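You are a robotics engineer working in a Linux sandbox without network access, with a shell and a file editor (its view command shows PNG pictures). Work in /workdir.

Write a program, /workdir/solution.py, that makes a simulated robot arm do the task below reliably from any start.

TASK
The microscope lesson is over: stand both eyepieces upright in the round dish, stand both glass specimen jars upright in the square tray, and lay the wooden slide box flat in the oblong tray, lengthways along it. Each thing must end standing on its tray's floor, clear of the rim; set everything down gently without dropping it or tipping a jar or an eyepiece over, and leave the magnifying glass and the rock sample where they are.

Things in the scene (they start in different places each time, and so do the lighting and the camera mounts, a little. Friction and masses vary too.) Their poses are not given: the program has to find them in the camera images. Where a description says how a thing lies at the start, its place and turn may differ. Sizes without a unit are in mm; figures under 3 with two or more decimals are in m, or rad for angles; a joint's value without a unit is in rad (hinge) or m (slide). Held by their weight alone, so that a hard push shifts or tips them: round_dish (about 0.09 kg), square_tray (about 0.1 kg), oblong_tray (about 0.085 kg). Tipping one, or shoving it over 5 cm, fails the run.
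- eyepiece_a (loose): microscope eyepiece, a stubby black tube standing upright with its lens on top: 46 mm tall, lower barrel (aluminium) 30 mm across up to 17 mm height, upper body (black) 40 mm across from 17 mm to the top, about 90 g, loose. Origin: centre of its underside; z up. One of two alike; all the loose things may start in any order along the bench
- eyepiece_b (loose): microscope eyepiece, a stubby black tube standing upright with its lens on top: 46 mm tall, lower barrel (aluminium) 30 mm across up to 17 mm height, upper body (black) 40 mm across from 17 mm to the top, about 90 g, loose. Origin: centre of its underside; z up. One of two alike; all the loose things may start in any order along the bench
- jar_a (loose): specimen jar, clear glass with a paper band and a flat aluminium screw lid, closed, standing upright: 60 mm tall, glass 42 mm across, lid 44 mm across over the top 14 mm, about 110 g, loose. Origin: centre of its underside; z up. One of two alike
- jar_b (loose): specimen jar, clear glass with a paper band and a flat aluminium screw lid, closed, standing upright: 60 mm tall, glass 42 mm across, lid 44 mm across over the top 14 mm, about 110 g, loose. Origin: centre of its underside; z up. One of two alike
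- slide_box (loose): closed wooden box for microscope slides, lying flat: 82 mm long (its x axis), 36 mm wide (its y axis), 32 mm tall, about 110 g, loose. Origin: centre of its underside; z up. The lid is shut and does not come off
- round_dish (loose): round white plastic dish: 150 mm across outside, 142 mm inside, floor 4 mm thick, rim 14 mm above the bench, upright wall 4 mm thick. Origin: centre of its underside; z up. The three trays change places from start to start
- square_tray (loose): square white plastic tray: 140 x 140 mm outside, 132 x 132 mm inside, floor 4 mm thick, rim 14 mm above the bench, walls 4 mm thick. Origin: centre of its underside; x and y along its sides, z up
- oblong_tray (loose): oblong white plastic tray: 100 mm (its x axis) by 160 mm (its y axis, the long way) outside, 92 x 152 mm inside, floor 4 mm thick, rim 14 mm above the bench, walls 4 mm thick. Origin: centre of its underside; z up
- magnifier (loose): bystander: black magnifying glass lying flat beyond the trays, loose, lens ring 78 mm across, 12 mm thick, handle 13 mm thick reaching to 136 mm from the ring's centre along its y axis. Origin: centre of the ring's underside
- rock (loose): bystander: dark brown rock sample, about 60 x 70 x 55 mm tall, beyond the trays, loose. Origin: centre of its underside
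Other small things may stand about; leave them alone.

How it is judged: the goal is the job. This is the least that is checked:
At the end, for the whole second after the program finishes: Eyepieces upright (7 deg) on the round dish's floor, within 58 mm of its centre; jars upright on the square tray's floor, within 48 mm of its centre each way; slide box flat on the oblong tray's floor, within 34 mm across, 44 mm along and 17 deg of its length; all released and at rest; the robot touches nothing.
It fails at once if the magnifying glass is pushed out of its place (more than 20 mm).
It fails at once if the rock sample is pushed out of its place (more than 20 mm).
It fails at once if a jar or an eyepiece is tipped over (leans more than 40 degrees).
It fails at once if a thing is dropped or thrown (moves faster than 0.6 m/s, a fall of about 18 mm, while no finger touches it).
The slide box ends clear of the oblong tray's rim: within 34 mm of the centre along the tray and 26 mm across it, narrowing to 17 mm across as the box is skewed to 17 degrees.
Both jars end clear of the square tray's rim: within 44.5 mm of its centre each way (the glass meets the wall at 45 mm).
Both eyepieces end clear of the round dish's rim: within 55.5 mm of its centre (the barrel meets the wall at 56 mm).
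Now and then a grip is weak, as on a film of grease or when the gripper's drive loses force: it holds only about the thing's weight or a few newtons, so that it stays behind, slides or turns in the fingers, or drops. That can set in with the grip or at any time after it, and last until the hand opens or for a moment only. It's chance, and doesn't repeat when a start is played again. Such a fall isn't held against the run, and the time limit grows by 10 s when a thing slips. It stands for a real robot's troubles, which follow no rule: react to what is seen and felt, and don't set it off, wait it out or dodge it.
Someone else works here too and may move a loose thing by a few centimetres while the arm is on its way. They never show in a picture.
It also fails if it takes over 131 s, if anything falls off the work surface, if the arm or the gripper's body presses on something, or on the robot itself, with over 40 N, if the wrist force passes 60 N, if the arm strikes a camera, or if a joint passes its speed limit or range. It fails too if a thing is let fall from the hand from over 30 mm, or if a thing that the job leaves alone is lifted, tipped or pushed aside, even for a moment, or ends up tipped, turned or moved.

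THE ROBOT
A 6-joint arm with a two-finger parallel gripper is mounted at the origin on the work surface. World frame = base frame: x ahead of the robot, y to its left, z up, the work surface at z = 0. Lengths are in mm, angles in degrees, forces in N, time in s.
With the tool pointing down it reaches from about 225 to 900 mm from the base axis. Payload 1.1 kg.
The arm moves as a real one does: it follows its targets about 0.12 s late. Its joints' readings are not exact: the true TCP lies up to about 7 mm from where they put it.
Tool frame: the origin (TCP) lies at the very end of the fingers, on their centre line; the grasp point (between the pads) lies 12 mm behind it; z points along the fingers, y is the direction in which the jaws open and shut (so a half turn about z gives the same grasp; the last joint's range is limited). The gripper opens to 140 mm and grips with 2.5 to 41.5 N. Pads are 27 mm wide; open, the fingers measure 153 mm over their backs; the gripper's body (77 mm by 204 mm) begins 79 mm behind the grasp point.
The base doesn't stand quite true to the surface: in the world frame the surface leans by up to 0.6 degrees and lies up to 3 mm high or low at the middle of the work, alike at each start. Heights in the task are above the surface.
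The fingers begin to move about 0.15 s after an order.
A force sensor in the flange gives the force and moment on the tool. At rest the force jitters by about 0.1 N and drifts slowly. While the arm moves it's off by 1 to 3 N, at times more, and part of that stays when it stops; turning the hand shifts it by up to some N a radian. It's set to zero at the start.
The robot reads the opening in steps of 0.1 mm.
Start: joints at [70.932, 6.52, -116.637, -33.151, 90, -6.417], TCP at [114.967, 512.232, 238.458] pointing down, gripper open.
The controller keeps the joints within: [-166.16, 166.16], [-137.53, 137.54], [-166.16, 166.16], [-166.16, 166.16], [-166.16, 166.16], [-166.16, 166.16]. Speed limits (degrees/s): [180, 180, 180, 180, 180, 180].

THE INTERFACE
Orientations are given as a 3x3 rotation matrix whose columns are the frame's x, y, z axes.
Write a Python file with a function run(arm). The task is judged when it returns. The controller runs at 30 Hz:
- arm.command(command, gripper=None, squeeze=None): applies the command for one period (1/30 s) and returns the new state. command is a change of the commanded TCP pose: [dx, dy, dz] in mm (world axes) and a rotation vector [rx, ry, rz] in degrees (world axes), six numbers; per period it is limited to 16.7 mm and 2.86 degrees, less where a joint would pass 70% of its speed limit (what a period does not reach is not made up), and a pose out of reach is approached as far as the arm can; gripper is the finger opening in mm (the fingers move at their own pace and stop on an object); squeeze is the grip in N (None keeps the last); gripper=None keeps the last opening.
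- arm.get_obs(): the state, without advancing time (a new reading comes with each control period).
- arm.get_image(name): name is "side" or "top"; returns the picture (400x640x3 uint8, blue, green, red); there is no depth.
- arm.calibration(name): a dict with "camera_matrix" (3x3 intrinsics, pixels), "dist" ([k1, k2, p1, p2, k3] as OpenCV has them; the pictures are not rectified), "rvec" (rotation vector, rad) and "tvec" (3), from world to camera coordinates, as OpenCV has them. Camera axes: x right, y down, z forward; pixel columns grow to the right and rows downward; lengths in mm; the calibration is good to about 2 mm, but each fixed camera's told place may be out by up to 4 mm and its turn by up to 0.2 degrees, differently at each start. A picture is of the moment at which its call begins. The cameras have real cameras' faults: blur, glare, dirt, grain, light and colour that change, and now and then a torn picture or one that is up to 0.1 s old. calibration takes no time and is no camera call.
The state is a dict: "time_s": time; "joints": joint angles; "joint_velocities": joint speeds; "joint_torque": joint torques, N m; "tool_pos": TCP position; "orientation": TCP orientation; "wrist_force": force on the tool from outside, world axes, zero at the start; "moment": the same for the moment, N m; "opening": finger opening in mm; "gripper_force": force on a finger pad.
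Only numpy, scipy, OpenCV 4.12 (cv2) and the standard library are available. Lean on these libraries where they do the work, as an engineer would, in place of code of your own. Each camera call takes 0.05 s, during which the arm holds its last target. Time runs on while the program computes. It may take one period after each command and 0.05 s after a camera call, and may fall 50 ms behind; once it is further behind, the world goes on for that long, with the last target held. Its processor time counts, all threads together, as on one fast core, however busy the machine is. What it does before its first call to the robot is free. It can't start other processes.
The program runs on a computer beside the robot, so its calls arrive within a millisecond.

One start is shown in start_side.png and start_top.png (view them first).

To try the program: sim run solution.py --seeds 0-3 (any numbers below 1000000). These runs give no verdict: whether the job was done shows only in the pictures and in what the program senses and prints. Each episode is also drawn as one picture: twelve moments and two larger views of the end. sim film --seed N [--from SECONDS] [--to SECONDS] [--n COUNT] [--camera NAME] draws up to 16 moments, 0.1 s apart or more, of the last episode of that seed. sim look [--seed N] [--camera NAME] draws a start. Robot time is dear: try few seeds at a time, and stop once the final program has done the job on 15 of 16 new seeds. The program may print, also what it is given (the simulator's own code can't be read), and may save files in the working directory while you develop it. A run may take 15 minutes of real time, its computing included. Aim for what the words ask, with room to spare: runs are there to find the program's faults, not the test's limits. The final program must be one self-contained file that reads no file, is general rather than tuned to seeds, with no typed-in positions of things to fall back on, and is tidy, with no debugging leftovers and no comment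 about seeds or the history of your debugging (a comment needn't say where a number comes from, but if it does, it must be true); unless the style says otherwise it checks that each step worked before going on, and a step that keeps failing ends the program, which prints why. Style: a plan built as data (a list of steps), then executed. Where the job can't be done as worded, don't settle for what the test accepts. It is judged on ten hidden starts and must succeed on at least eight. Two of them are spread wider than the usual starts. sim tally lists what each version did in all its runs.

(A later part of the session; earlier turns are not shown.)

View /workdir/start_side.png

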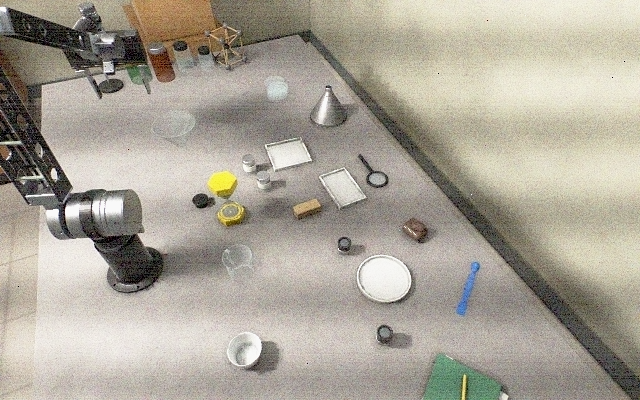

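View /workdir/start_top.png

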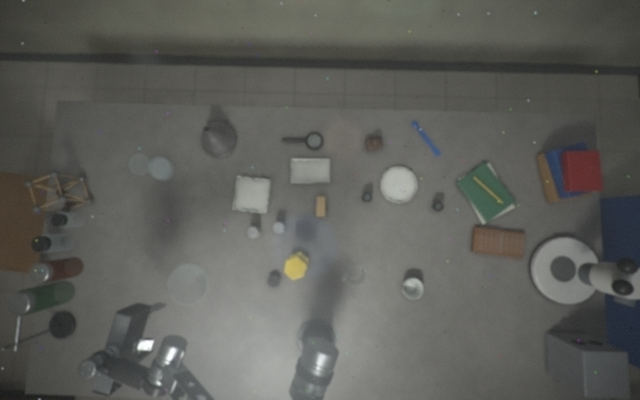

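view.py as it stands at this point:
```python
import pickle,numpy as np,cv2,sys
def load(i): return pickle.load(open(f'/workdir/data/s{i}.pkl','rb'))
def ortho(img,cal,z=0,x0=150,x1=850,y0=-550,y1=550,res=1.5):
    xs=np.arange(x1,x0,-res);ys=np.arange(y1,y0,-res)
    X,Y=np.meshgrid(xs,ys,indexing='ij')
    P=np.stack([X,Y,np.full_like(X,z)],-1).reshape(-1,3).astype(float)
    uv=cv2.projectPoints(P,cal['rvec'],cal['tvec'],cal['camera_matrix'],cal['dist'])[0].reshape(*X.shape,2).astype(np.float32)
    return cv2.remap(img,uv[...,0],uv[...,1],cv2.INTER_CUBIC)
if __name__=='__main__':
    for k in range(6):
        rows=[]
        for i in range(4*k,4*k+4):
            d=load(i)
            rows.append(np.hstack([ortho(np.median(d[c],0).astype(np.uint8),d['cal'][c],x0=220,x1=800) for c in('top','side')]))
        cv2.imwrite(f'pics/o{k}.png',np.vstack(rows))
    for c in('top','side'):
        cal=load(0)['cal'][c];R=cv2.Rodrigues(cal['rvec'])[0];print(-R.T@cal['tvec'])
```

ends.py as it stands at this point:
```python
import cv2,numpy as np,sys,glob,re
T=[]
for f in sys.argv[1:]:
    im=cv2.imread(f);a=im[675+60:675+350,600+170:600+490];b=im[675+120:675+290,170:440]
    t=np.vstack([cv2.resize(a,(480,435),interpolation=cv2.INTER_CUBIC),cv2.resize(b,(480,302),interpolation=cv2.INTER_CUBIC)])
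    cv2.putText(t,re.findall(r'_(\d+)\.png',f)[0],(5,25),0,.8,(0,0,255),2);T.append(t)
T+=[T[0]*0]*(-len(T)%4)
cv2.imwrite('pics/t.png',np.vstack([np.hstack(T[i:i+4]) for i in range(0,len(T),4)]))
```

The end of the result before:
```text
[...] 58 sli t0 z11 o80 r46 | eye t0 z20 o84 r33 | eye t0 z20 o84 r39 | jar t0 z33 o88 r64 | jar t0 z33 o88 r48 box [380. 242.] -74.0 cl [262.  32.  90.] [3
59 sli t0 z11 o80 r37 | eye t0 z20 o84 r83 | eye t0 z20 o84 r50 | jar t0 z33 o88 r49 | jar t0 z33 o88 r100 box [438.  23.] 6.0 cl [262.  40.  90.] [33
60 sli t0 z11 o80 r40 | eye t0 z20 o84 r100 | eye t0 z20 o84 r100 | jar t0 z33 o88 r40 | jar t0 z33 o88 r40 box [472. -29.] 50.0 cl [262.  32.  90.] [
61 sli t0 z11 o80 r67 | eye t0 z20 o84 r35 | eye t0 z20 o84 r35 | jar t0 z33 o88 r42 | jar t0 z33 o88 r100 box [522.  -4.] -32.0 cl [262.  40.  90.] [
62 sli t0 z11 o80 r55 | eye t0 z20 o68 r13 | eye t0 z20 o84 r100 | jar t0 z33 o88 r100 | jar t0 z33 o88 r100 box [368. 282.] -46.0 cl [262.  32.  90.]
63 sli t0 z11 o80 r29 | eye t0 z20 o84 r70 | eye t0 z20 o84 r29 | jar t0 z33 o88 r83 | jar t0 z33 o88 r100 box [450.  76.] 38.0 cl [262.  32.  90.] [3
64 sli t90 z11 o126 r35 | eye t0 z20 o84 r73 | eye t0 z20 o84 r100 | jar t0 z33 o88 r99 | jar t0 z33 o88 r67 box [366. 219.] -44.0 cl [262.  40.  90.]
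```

```bash
cd /workdir && python3 -c "
from view import *
d=load(38)
cv2.imwrite('pics/t.png',np.hstack([np.uint8(np.mean(d[c],0)) for c in('side','top')]))"; sim run solution.py --seeds 2002
```

View /workdir/pics/t.png

```text
seed 2002: ran (85.68 s, 8.88 s of it while the program computed)
  peaks (forces smoothed over 0.04 s; joint_speed as a share of its limit): {'wrist_N': 4.8, 'joint_speed': 0.41}
  printed:
      19.8 s  jar seen to stand in the square tray
      35.4 s  slide box seen to stand in the oblong tray
      49.3 s  eyepiece seen to stand in the round dish
      64.9 s  eyepiece seen to stand in the round dish
      79.7 s  jar seen to stand in the square tray
      83.5 s  slide box is [-7. -4.] mm from the centre of the oblong tray
      83.5 s  eyepiece is [-31. -12.] mm from the centre of the round dish
      83.5 s  eyepiece is [28. 22.] mm from the centre of the round dish
      83.5 s  jar is [-25. -20.] mm from the centre of the square tray
      83.5 s  jar is [22. 26.] mm from the centre of the square tray
      83.5 s  done
seed 2002 drawn, picture: /workdir/pics/film_103_2002.png
1 run
```

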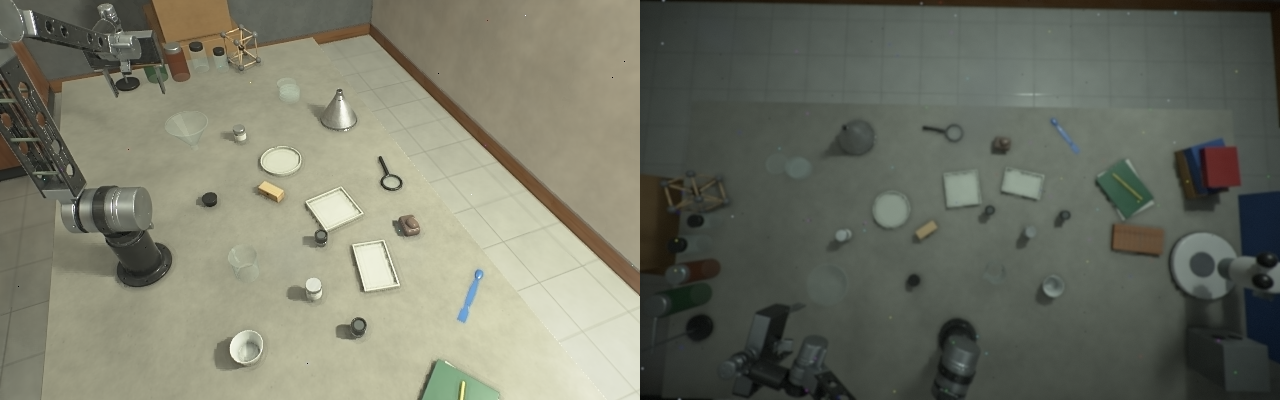

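```bash
cd /workdir && sim film --seed 2002 --from 22 --to 35 --n 12 --camera side
```

View /workdir/pics/film_103_2002.png

```text
picture: /workdir/pics/part_1_2002.png
```

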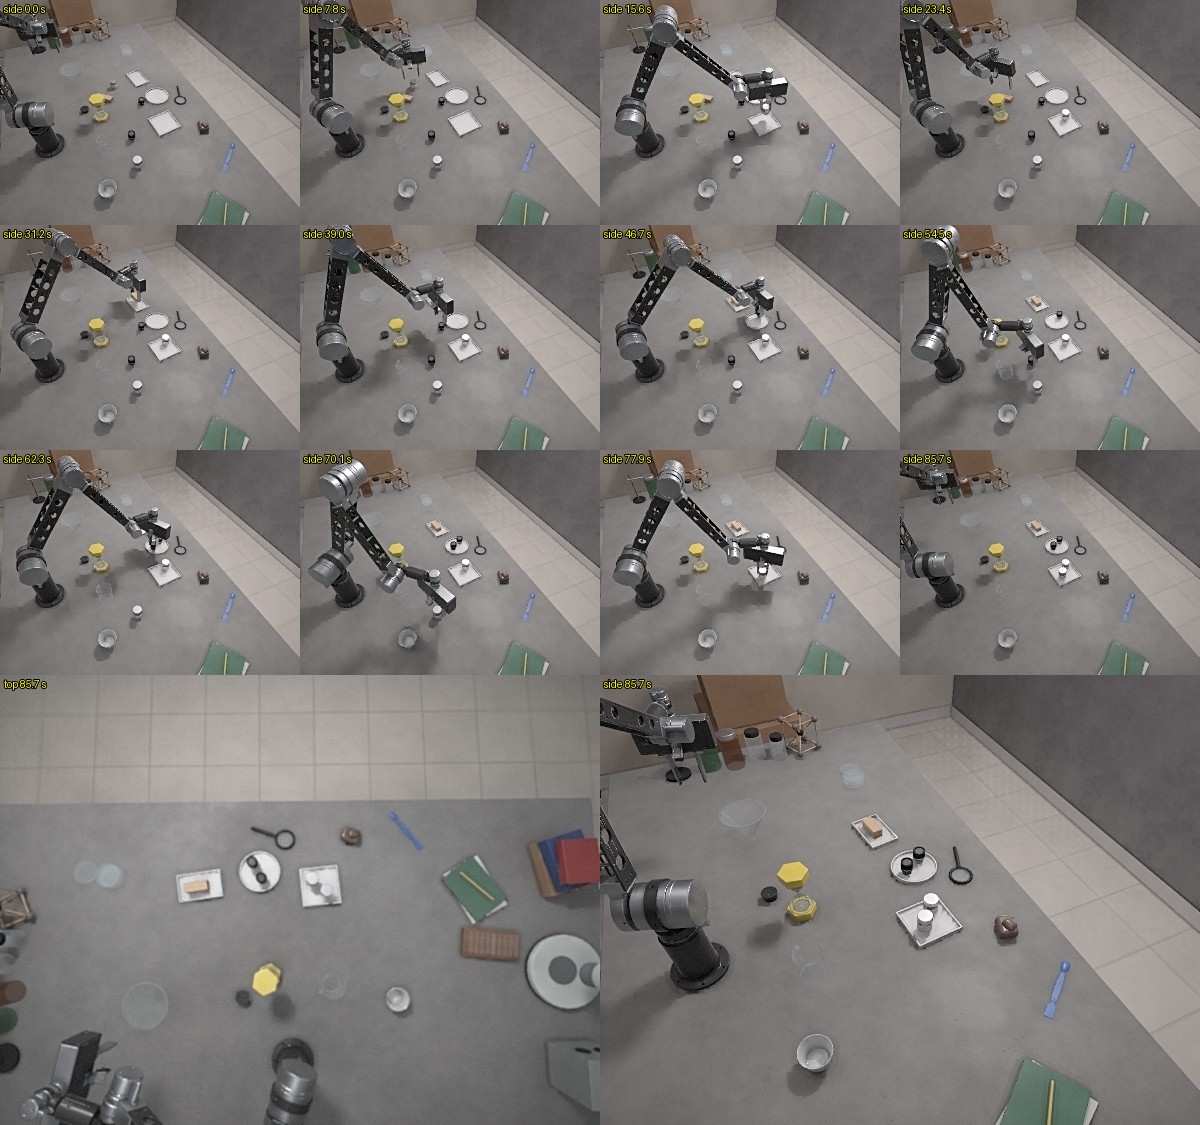

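```bash
cd /workdir && python3 ends.py pics/film_101_200[0134567].png && cp pics/t.png pics/e0.png; md5sum solution.py; sim run solution.py --seeds 3000-3007 > run1.txt 2>&1; grep -v "seen to stand" run1.txt
```

View /workdir/pics/e0.png

```text
64de2d02bb9056a878d7caa3aebd053e  solution.py
seed 3000: ran (86.81 s, 8.47 s of it while the program computed)
  peaks (forces smoothed over 0.04 s; joint_speed as a share of its limit): {'wrist_N': 3.14, 'joint_speed': 0.4}; upsets: ['eyepiece_a was moved 17 mm at 12.8 s']
  printed:
      21.7 s  the eyepiece has moved by [11. 15.]
      84.4 s  slide box is [-5. -4.] mm from the centre of the oblong tray
      84.4 s  eyepiece is [ 28. -13.] mm from the centre of the round dish
      84.4 s  eyepiece is [-30.  21.] mm from the centre of the round dish
      84.4 s  jar is [22. 27.] mm from the centre of the square tray
      84.4 s  jar is [-23. -19.] mm from the centre of the square tray
      84.4 s  done
seed 3001: ran (90.0 s, 7.35 s of it while the program computed)
  peaks (forces smoothed over 0.04 s; joint_speed as a share of its limit): {'wrist_N': 4.82, 'joint_speed': 0.37}
  printed:
      87.4 s  slide box is [ 0. -1.] mm from the centre of the oblong tray
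      87.4 s  eyepiece is [-33.   1.] mm from the centre of the round dish
      87.4 s  eyepiece is [33.  2.] mm from the centre of the round dish
      87.4 s  jar is [21. 24.] mm from the centre of the square tray
      87.4 s  jar is [-23. -23.] mm from the centre of the square tray
      87.4 s  done
seed 3002: ran (83.86 s, 6.79 s of it while the program computed)
  peaks (forces smoothed over 0.04 s; joint_speed as a share of its limit): {'wrist_N': 5.07, 'joint_speed': 0.59}
  printed:
      81.5 s  slide box is [-8. -4.] mm from the centre of the oblong tray
      81.5 s  eyepiece is [-21. -24.] mm from the centre of the round dish
      81.5 s  eyepiece is [12. 32.] mm from the centre of the round dish
      81.5 s  jar is [-25. -17.] mm from the centre of the square tray
      81.5 s  jar is [18. 27.] mm from the centre of the square tray
      81.5 s  done
seed 3003: ran (86.57 s, 7.12 s of it while the program computed)
  peaks (forces smoothed over 0.04 s; joint_speed as a share of its limit): {'wrist_N': 2.99, 'joint_speed': 0.59}
  printed:
      84.1 s  slide box is [-2.  4.] mm from the centre of the oblong tray
      84.1 s  eyepiece is [-17.  28.] mm from the centre of the round dish
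      84.1 s  eyepiece is [ 18. -24.] mm from the centre of the round dish
      84.1 s  jar is [22. 24.] mm from the centre of the square tray
      84.1 s  jar is [-27. -25.] mm from the centre of the square tray
      84.1 s  done
seed 3004: ran (87.24 s, 9.38 s of it while the program computed)
  peaks (forces smoothed over 0.04 s; joint_speed as a share of its limit): {'wrist_N': 3.54, 'joint_speed': 0.5}
  printed:
      64.5 s  jar felt to stand in the square tray
      85.0 s  slide box is [2. 0.] mm from the centre of the oblong tray
      85.0 s  eyepiece is [13. 30.] mm from the centre of the round dish
      85.0 s  eyepiece is [-20. -28.] mm from the centre of the round dish
      85.0 s  jar is [-24. -18.] mm from the centre of the square tray
      85.0 s  jar is [21. 28.] mm from the centre of the square tray
      85.0 s  done
seed 3005: ran (88.94 s, 8.88 s of it while the program computed)
  peaks (forces smoothed over 0.04 s; joint_speed as a share of its limit): {'wrist_N': 4.22, 'joint_speed': 0.43}; upsets: ['eyepiece_a was moved 35 mm at 60.6 s']
  printed:
      68.3 s  the eyepiece has moved by [33.  2.]
      86.5 s  slide box is [-6. -5.] mm from the centre of the oblong tray
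      86.5 s  eyepiece is [  0. -31.] mm from the centre of the round dish
      86.5 s  eyepiece is [ 1. 32.] mm from the centre of the round dish
      86.5 s  jar is [-24. -26.] mm from the centre of the square tray
      86.5 s  jar is [24. 20.] mm from the centre of the square tray
      86.5 s  done
seed 3006: ran (96.74 s, 9.34 s of it while the program computed)
  peaks (forces smoothed over 0.04 s; joint_speed as a share of its limit): {'wrist_N': 3.09, 'joint_speed': 0.56}; upsets: ['eyepiece_a was moved 27 mm at 50.6 s']
  printed:
      59.3 s  the eyepiece has moved by [20. 17.]
      94.5 s  slide box is [ 1. -3.] mm from the centre of the oblong tray
      94.5 s  eyepiece is [  8. -27.] mm from the centre of the round dish
      94.5 s  eyepiece is [-7. 28.] mm from the centre of the round dish
      94.5 s  jar is [-26.  23.] mm from the centre of the square tray
      94.5 s  jar is [ 21. -25.] mm from the centre of the square tray
      94.5 s  done
seed 3007: ran (97.19 s, 6.86 s of it while the program computed)
  peaks (forces smoothed over 0.04 s; joint_speed as a share of its limit): {'wrist_N': 3.44, 'joint_speed': 0.51}; upsets: ['eyepiece_a was moved 22 mm at 10.4 s']
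  printed:
      20.6 s  the eyepiece has moved by [-17. -14.]
      28.3 s  lift failed: the grip on the eyepiece has gone weak
      60.6 s  jar felt to stand in the square tray
      95.2 s  slide box is [5. 1.] mm from the centre of the oblong tray
      95.2 s  eyepiece is [-17.  32.] mm from the centre of the round dish
      95.2 s  eyepiece is [ 15. -23.] mm from the centre of the round dish
      95.2 s  jar is [21. 23.] mm from the centre of the square tray
      95.2 s  jar is [-27. -22.] mm from the centre of the square tray
      95.2 s  done
seed 3000 drawn, picture: /workdir/pics/film_111_3000.png
seed 3001 drawn, picture: /workdir/pics/film_111_3001.png
seed 3002 drawn, picture: /workdir/pics/film_111_3002.png
seed 3003 drawn, picture: /workdir/pics/film_111_3003.png
seed 3004 drawn, picture: /workdir/pics/film_111_3004.png
seed 3005 drawn, picture: /workdir/pics/film_111_3005.png
seed 3006 drawn, picture: /workdir/pics/film_111_3006.png
seed 3007 drawn, picture: /workdir/pics/film_111_3007.png
8 run
```

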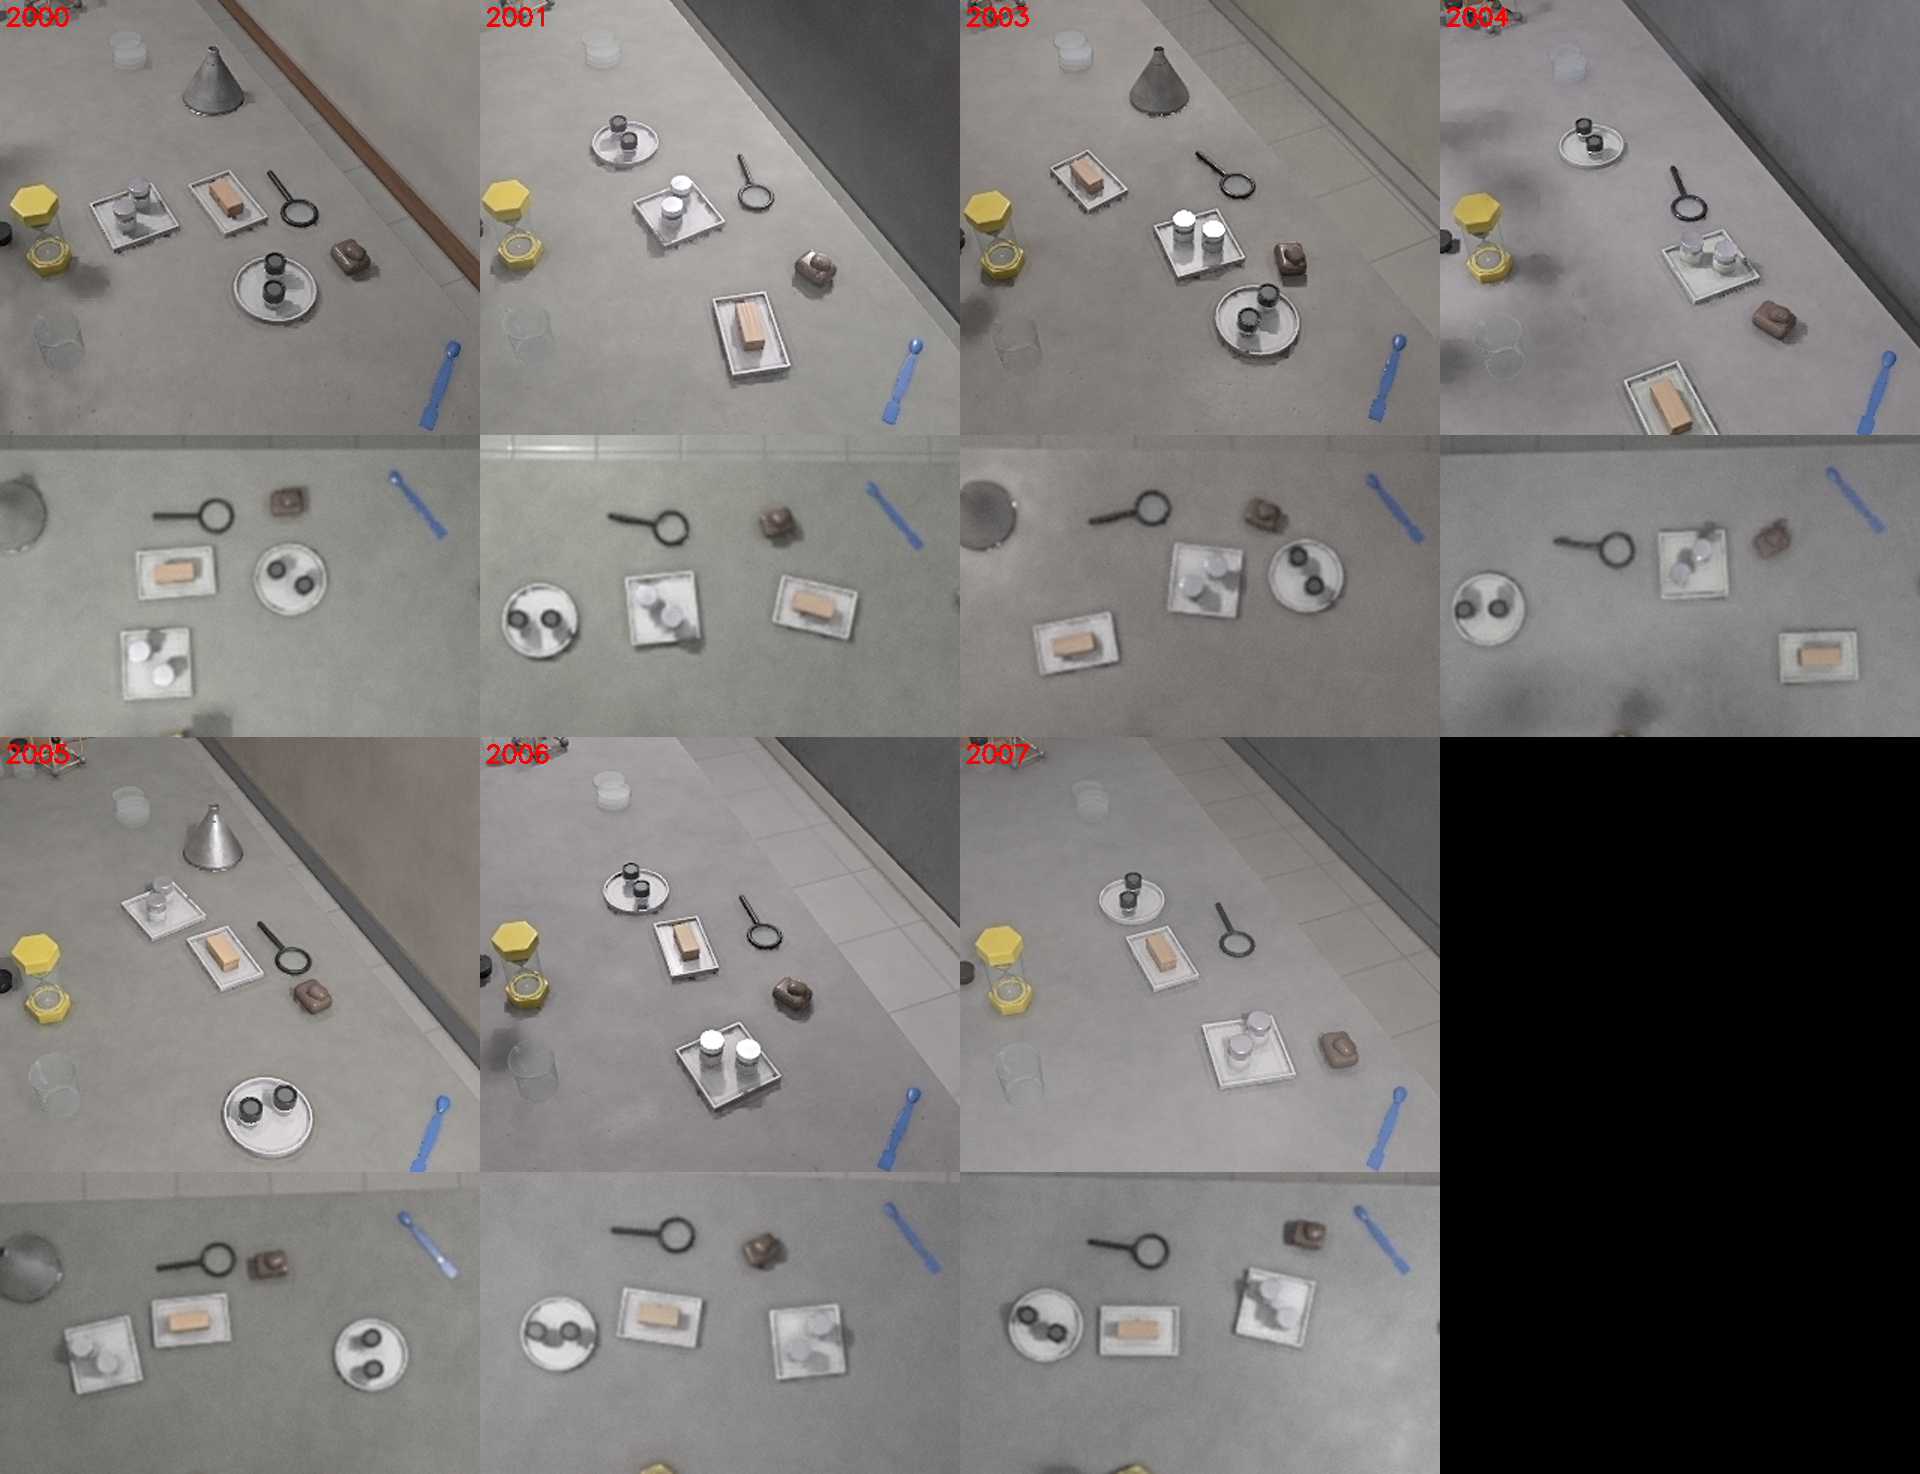

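```bash
cd /workdir && python3 ends.py pics/film_111_300*.png && cp pics/t.png pics/e1.png; sim run solution.py --seeds 3008-3015 > run2.txt 2>&1; grep -v "seen to stand" run2.txt
```

View /workdir/pics/e1.png

```text
seed 3008: ran (88.23 s, 8.8 s of it while the program computed)
  peaks (forces smoothed over 0.04 s; joint_speed as a share of its limit): {'wrist_N': 3.2, 'joint_speed': 0.51}; upsets: ['eyepiece_a was moved 26 mm at 5.9 s']
  printed:
       6.9 s  the eyepiece has moved by [-1. 25.]
      85.8 s  slide box is [-0.  0.] mm from the centre of the oblong tray
      85.8 s  eyepiece is [-0. 28.] mm from the centre of the round dish
      85.8 s  eyepiece is [ -4. -33.] mm from the centre of the round dish
      85.8 s  jar is [19. 20.] mm from the centre of the square tray
      85.8 s  jar is [-26. -25.] mm from the centre of the square tray
      85.8 s  done
seed 3009: ran (90.67 s, 7.67 s of it while the program computed)
  peaks (forces smoothed over 0.04 s; joint_speed as a share of its limit): {'wrist_N': 3.31, 'joint_speed': 0.51}; upsets: ['eyepiece_a was moved 21 mm at 14.8 s']
  printed:
      24.1 s  the eyepiece has moved by [-12. -17.]
      88.5 s  slide box is [ 1. -5.] mm from the centre of the oblong tray
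      88.5 s  eyepiece is [-2. 30.] mm from the centre of the round dish
      88.5 s  eyepiece is [ -6. -36.] mm from the centre of the round dish
      88.5 s  jar is [25. 26.] mm from the centre of the square tray
      88.5 s  jar is [-19. -22.] mm from the centre of the square tray
      88.5 s  done
seed 3010: ran (77.37 s, 8.75 s of it while the program computed)
  peaks (forces smoothed over 0.04 s; joint_speed as a share of its limit): {'wrist_N': 3.24, 'joint_speed': 0.51}; upsets: ['eyepiece_a was moved 18 mm at 12.6 s']
  printed:
      17.6 s  the slide box has moved by [-4. 12.]
      19.9 s  the eyepiece has moved by [17. -5.]
      75.2 s  slide box is [10.  5.] mm from the centre of the oblong tray
      75.2 s  eyepiece is [30.  3.] mm from the centre of the round dish
      75.2 s  eyepiece is [-38.   4.] mm from the centre of the round dish
      75.2 s  jar is [-28. -21.] mm from the centre of the square tray
      75.2 s  jar is [17. 27.] mm from the centre of the square tray
      75.2 s  done
seed 3011: ran (89.54 s, 9.82 s of it while the program computed)
  peaks (forces smoothed over 0.04 s; joint_speed as a share of its limit): {'wrist_N': 3.39, 'joint_speed': 0.56}; upsets: ['eyepiece_a was moved 27 mm at 6.8 s']
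  printed:
       8.1 s  the eyepiece has moved by [10. 23.]
      87.1 s  slide box is [-0. -3.] mm from the centre of the oblong tray
      87.1 s  eyepiece is [28. -8.] mm from the centre of the round dish
      87.1 s  eyepiece is [-27.  18.] mm from the centre of the round dish
      87.1 s  jar is [-25. -22.] mm from the centre of the square tray
      87.1 s  jar is [21. 25.] mm from the centre of the square tray
      87.1 s  done
seed 3012: ran (83.52 s, 8.9 s of it while the program computed)
  peaks (forces smoothed over 0.04 s; joint_speed as a share of its limit): {'wrist_N': 4.94, 'joint_speed': 0.35}
  printed:
      48.6 s  jar felt to stand in the square tray
      81.2 s  slide box is [ 5. -5.] mm from the centre of the oblong tray
      81.2 s  eyepiece is [ 26. -16.] mm from the centre of the round dish
      81.2 s  eyepiece is [-29.  16.] mm from the centre of the round dish
      81.2 s  jar is [-27. -24.] mm from the centre of the square tray
      81.2 s  jar is [20. 21.] mm from the centre of the square tray
      81.2 s  done
seed 3013: ran (94.19 s, 8.74 s of it while the program computed)
  peaks (forces smoothed over 0.04 s; joint_speed as a share of its limit): {'wrist_N': 4.27, 'joint_speed': 0.66}
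  printed:
      55.3 s  lift failed: the grip on the eyepiece has gone weak
      92.1 s  slide box is [8. 0.] mm from the centre of the oblong tray
      92.1 s  eyepiece is [28. 21.] mm from the centre of the round dish
      92.1 s  eyepiece is [-29. -12.] mm from the centre of the round dish
      92.1 s  jar is [-27. -22.] mm from the centre of the square tray
      92.1 s  jar is [22. 23.] mm from the centre of the square tray
      92.1 s  done
seed 3014: ran (82.68 s, 9.09 s of it while the program computed)
  peaks (forces smoothed over 0.04 s; joint_speed as a share of its limit): {'wrist_N': 4.16, 'joint_speed': 0.38}; upsets: ['eyepiece_a was moved 22 mm at 26.5 s']
  printed:
      32.9 s  the slide box has moved by [-4. 12.]
      35.2 s  the eyepiece has moved by [-10. -20.]
      80.5 s  slide box is [12.  7.] mm from the centre of the oblong tray
      80.5 s  eyepiece is [-25. -26.] mm from the centre of the round dish
      80.5 s  eyepiece is [13. 34.] mm from the centre of the round dish
      80.5 s  jar is [18. 27.] mm from the centre of the square tray
      80.5 s  jar is [-28. -17.] mm from the centre of the square tray
      80.5 s  done
seed 3015: ran (89.31 s, 8.39 s of it while the program computed)
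  peaks (forces smoothed over 0.04 s; joint_speed as a share of its limit): {'wrist_N': 2.86, 'joint_speed': 0.37}; upsets: ['eyepiece_a was moved 17 mm at 5.8 s']
  printed:
       7.0 s  the eyepiece has moved by [-16.  -5.]
      21.7 s  jar felt to stand in the square tray
      86.7 s  slide box is [-6.  2.] mm from the centre of the oblong tray
      86.7 s  eyepiece is [15. 31.] mm from the centre of the round dish
      86.7 s  eyepiece is [-19. -21.] mm from the centre of the round dish
      86.7 s  jar is [22. 26.] mm from the centre of the square tray
      86.7 s  jar is [-28. -20.] mm from the centre of the square tray
      86.7 s  done
seed 3008 drawn, picture: /workdir/pics/film_119_3008.png
seed 3009 drawn, picture: /workdir/pics/film_119_3009.png
seed 3010 drawn, picture: /workdir/pics/film_119_3010.png
seed 3011 drawn, picture: /workdir/pics/film_119_3011.png
seed 3012 drawn, picture: /workdir/pics/film_119_3012.png
seed 3013 drawn, picture: /workdir/pics/film_119_3013.png
seed 3014 drawn, picture: /workdir/pics/film_119_3014.png
seed 3015 drawn, picture: /workdir/pics/film_119_3015.png
8 run
```

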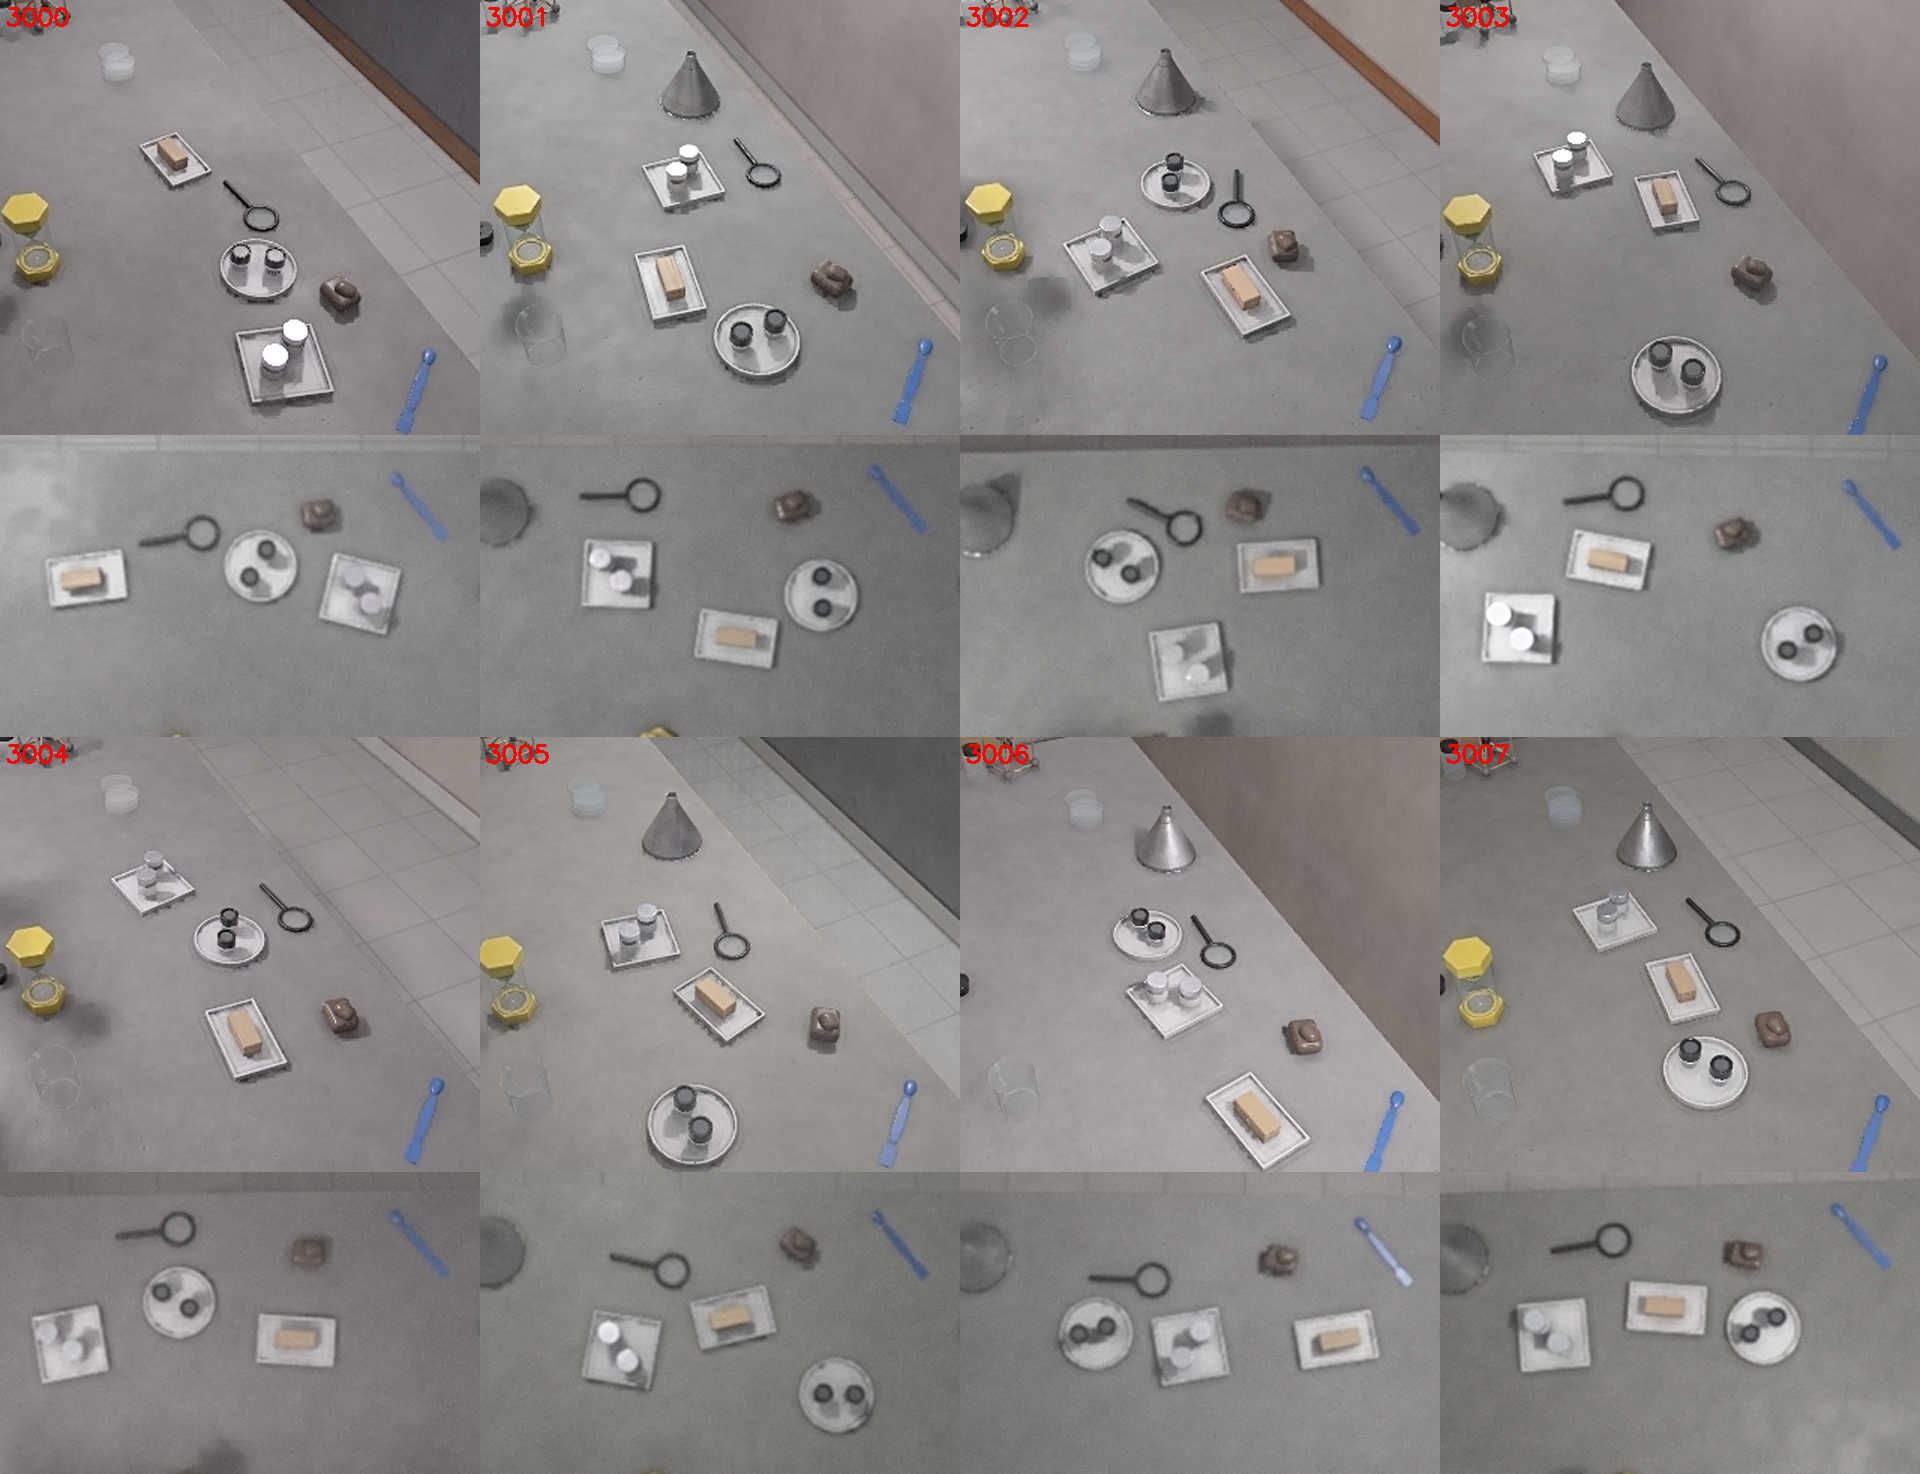

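```bash
cd /workdir && python3 ends.py pics/film_119_30*.png && cp pics/t.png pics/e2.png; grep -B3 -A2 "box has moved" run2.txt; sim film --seed 3010 --from 13 --to 18 --n 16 --camera side; sim tally; md5sum solution.py
```

View /workdir/pics/e2.png

```text
seed 3010: ran (77.37 s, 8.75 s of it while the program computed)
  peaks (forces smoothed over 0.04 s; joint_speed as a share of its limit): {'wrist_N': 3.24, 'joint_speed': 0.51}; upsets: ['eyepiece_a was moved 18 mm at 12.6 s']
  printed:
      17.6 s  the slide box has moved by [-4. 12.]
      17.6 s  slide box seen to stand in the oblong tray
      19.9 s  the eyepiece has moved by [17. -5.]
--
  peaks (forces smoothed over 0.04 s; joint_speed as a share of its limit): {'wrist_N': 4.16, 'joint_speed': 0.38}; upsets: ['eyepiece_a was moved 22 mm at 26.5 s']
  printed:
      18.6 s  eyepiece seen to stand in the round dish
      32.9 s  the slide box has moved by [-4. 12.]
      32.9 s  slide box seen to stand in the oblong tray
      35.2 s  the eyepiece has moved by [-10. -20.]
picture: /workdir/pics/part_2_3010.png
version 1, grab.py: 2 runs, on seeds 0-1; peak wrist force 0 N, highest fall 0 mm, largest shift of a thing to be left alone 0 mm
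version 2, grab.py: 63 runs, on seeds 2-63,2002; peak wrist force 0 N, highest fall 0 mm, largest shift of a thing to be left alone 0 mm
version 3, probe.py: 1 runs, on seeds 0; peak wrist force 26 N, highest fall 0 mm, largest shift of a thing to be left alone 0 mm
version 4, dev.py: 2 runs, on seeds 0-1; peak wrist force 4 N, highest fall 0 mm, largest shift of a thing to be left alone 0 mm
version 5, dev.py: 13 runs, on seeds 2-13,1000; peak wrist force 6 N, highest fall 0 mm, largest shift of a thing to be left alone 0 mm
version 6, probe2.py: 1 runs, on seeds 0; peak wrist force 58 N, highest fall 0 mm, largest shift of a thing to be left alone 0 mm
version 7, inj.py: 3 runs, on seeds 14-16; peak wrist force 21 N, highest fall 30 mm, largest shift of a thing to be left alone 0 mm
version 8, solution.py: 8 runs, on seeds 1000-1007; peak wrist force 6 N, highest fall 0 mm, largest shift of a thing to be left alone 0 mm
version 9, solution.py: 9 runs, on seeds 1000,2000-2007; peak wrist force 6 N, highest fall 6 mm, largest shift of a thing to be left alone 0 mm
version 10, solution.py as it stands: 17 runs, on seeds 2002,3000-3015; peak wrist force 5 N, highest fall 0 mm, largest shift of a thing to be left alone 0 mm
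64de2d02bb9056a878d7caa3aebd053e  solution.py
```

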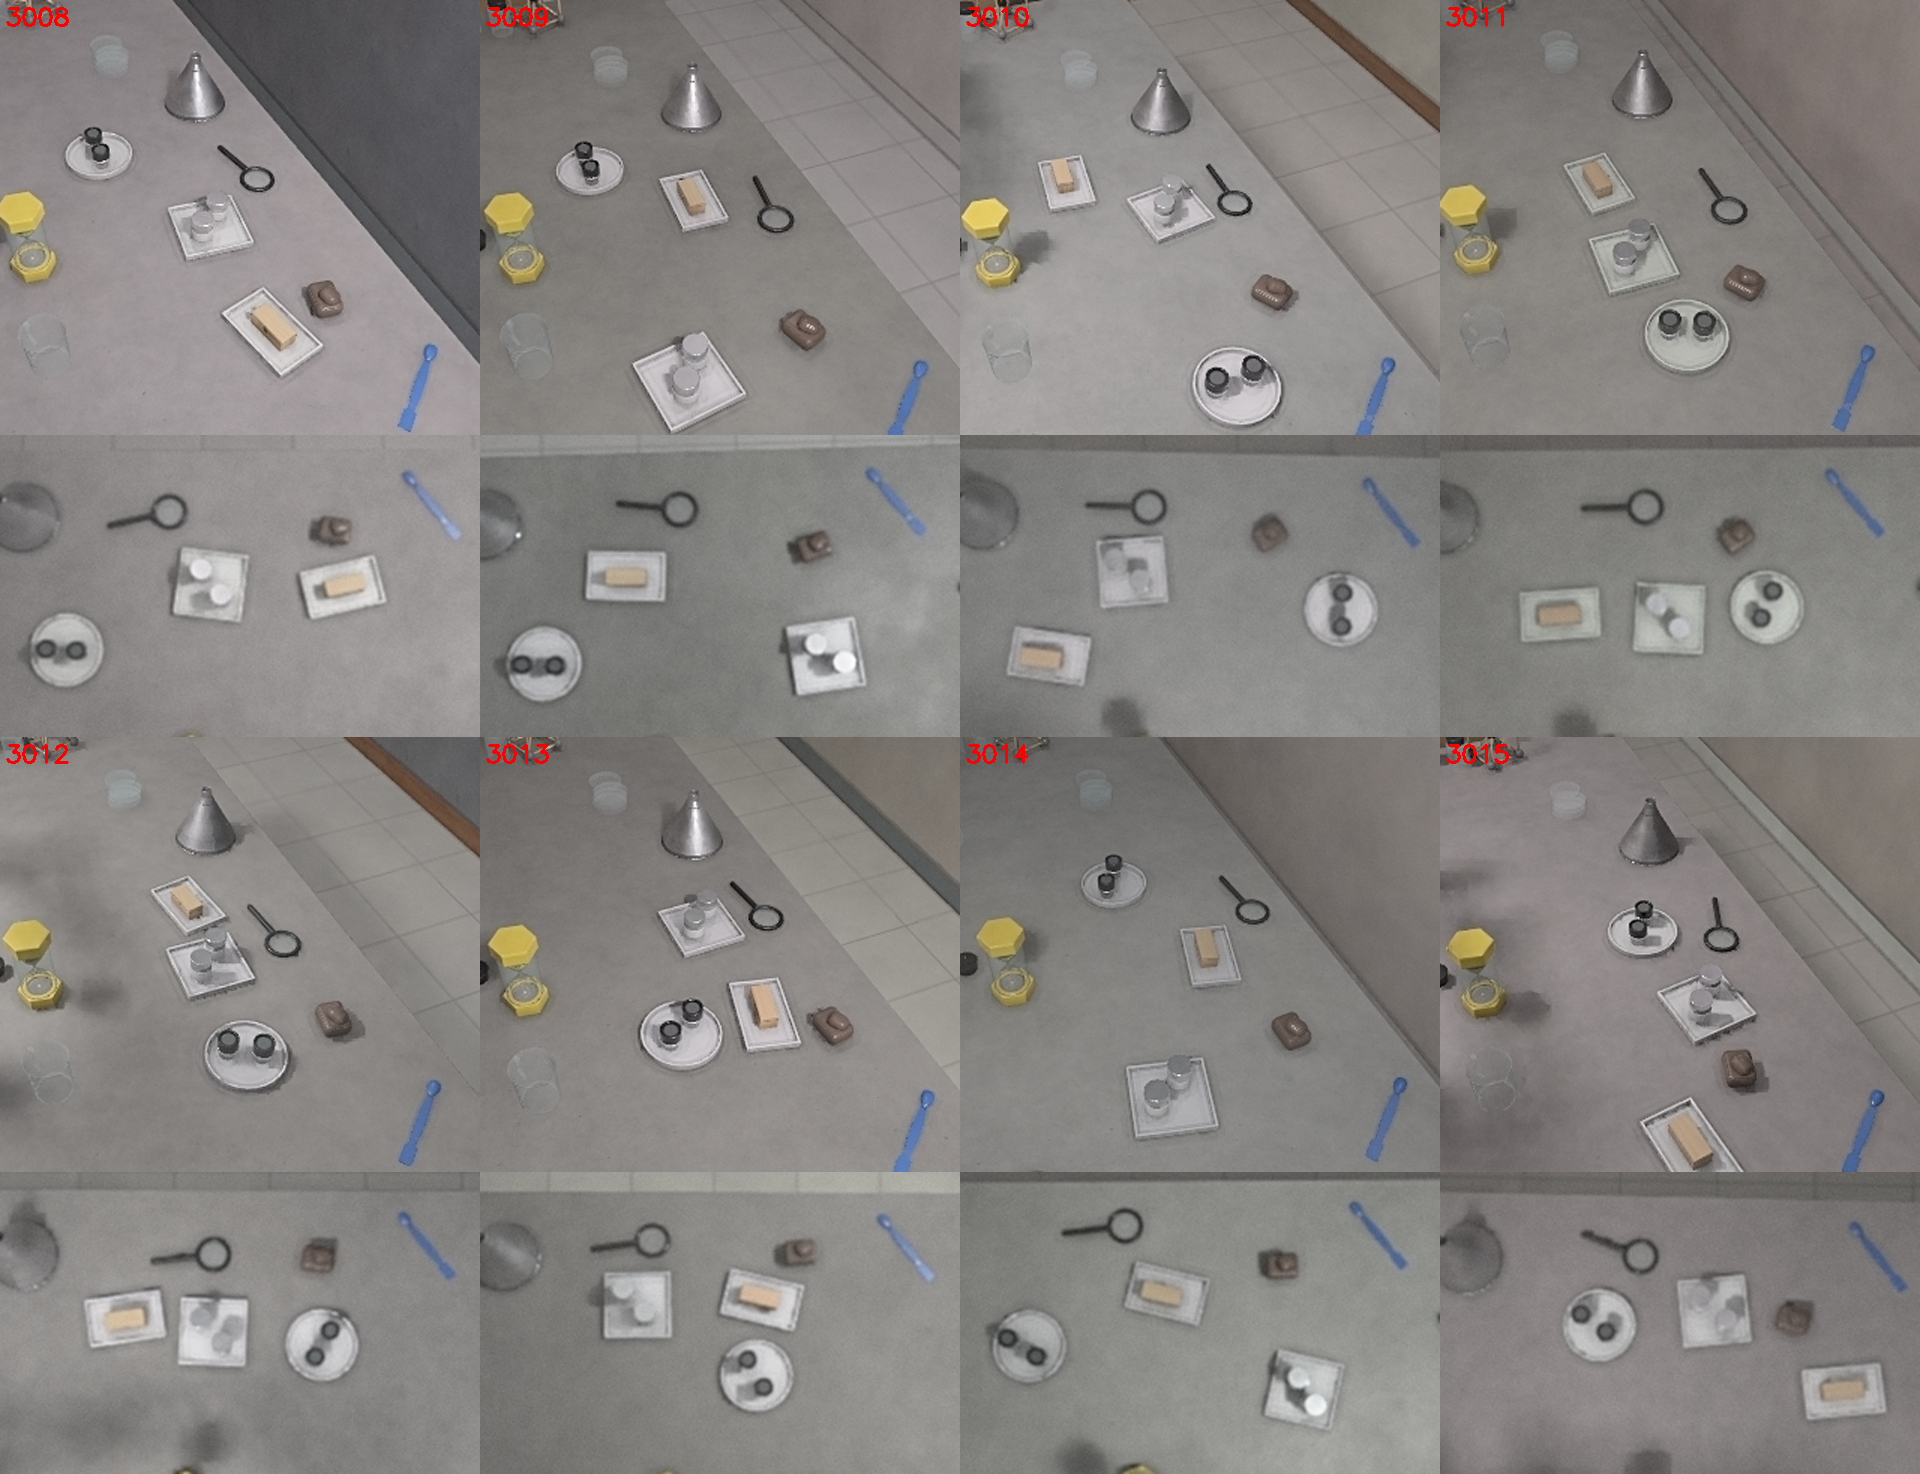

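```bash
cd /workdir && python3 -c "
import cv2;im=cv2.imread('pics/part_2_3010.png');print(im.shape)
h,w=im.shape[0]//4,im.shape[1]//4
import numpy as np
T=[cv2.resize(im[i*h:(i+1)*h,j*w:(j+1)*w][int(.18*h):int(.52*h),int(.3*w):int(.58*w)],(360,320),interpolation=cv2.INTER_CUBIC) for i in range(4) for j in range(4)]
cv2.imwrite('pics/t.png',np.vstack([np.hstack(T[4*i:4*i+4]) for i in range(4)]))"; python3 -m pyflakes solution.py 2>&1 | head; grep -n -i "seed\|debug\|open(" solution.py
```

View /workdir/pics/t.png

```text
(900, 1200, 3)
```

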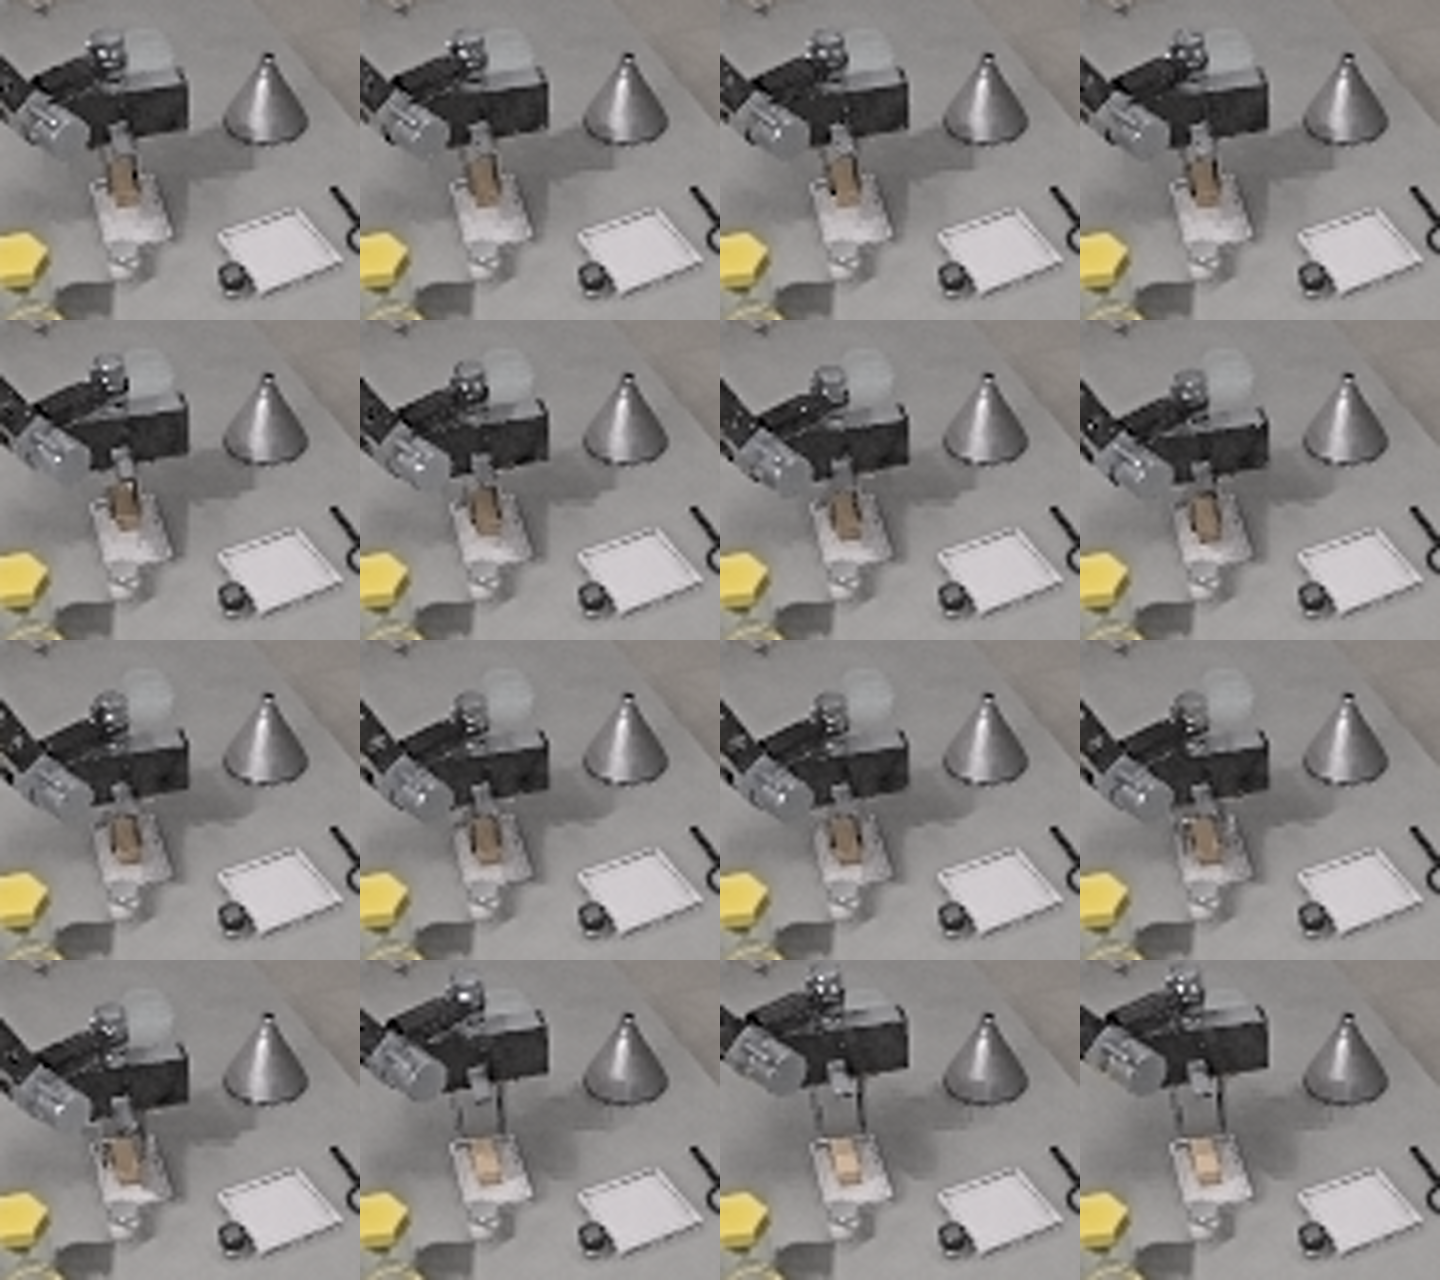

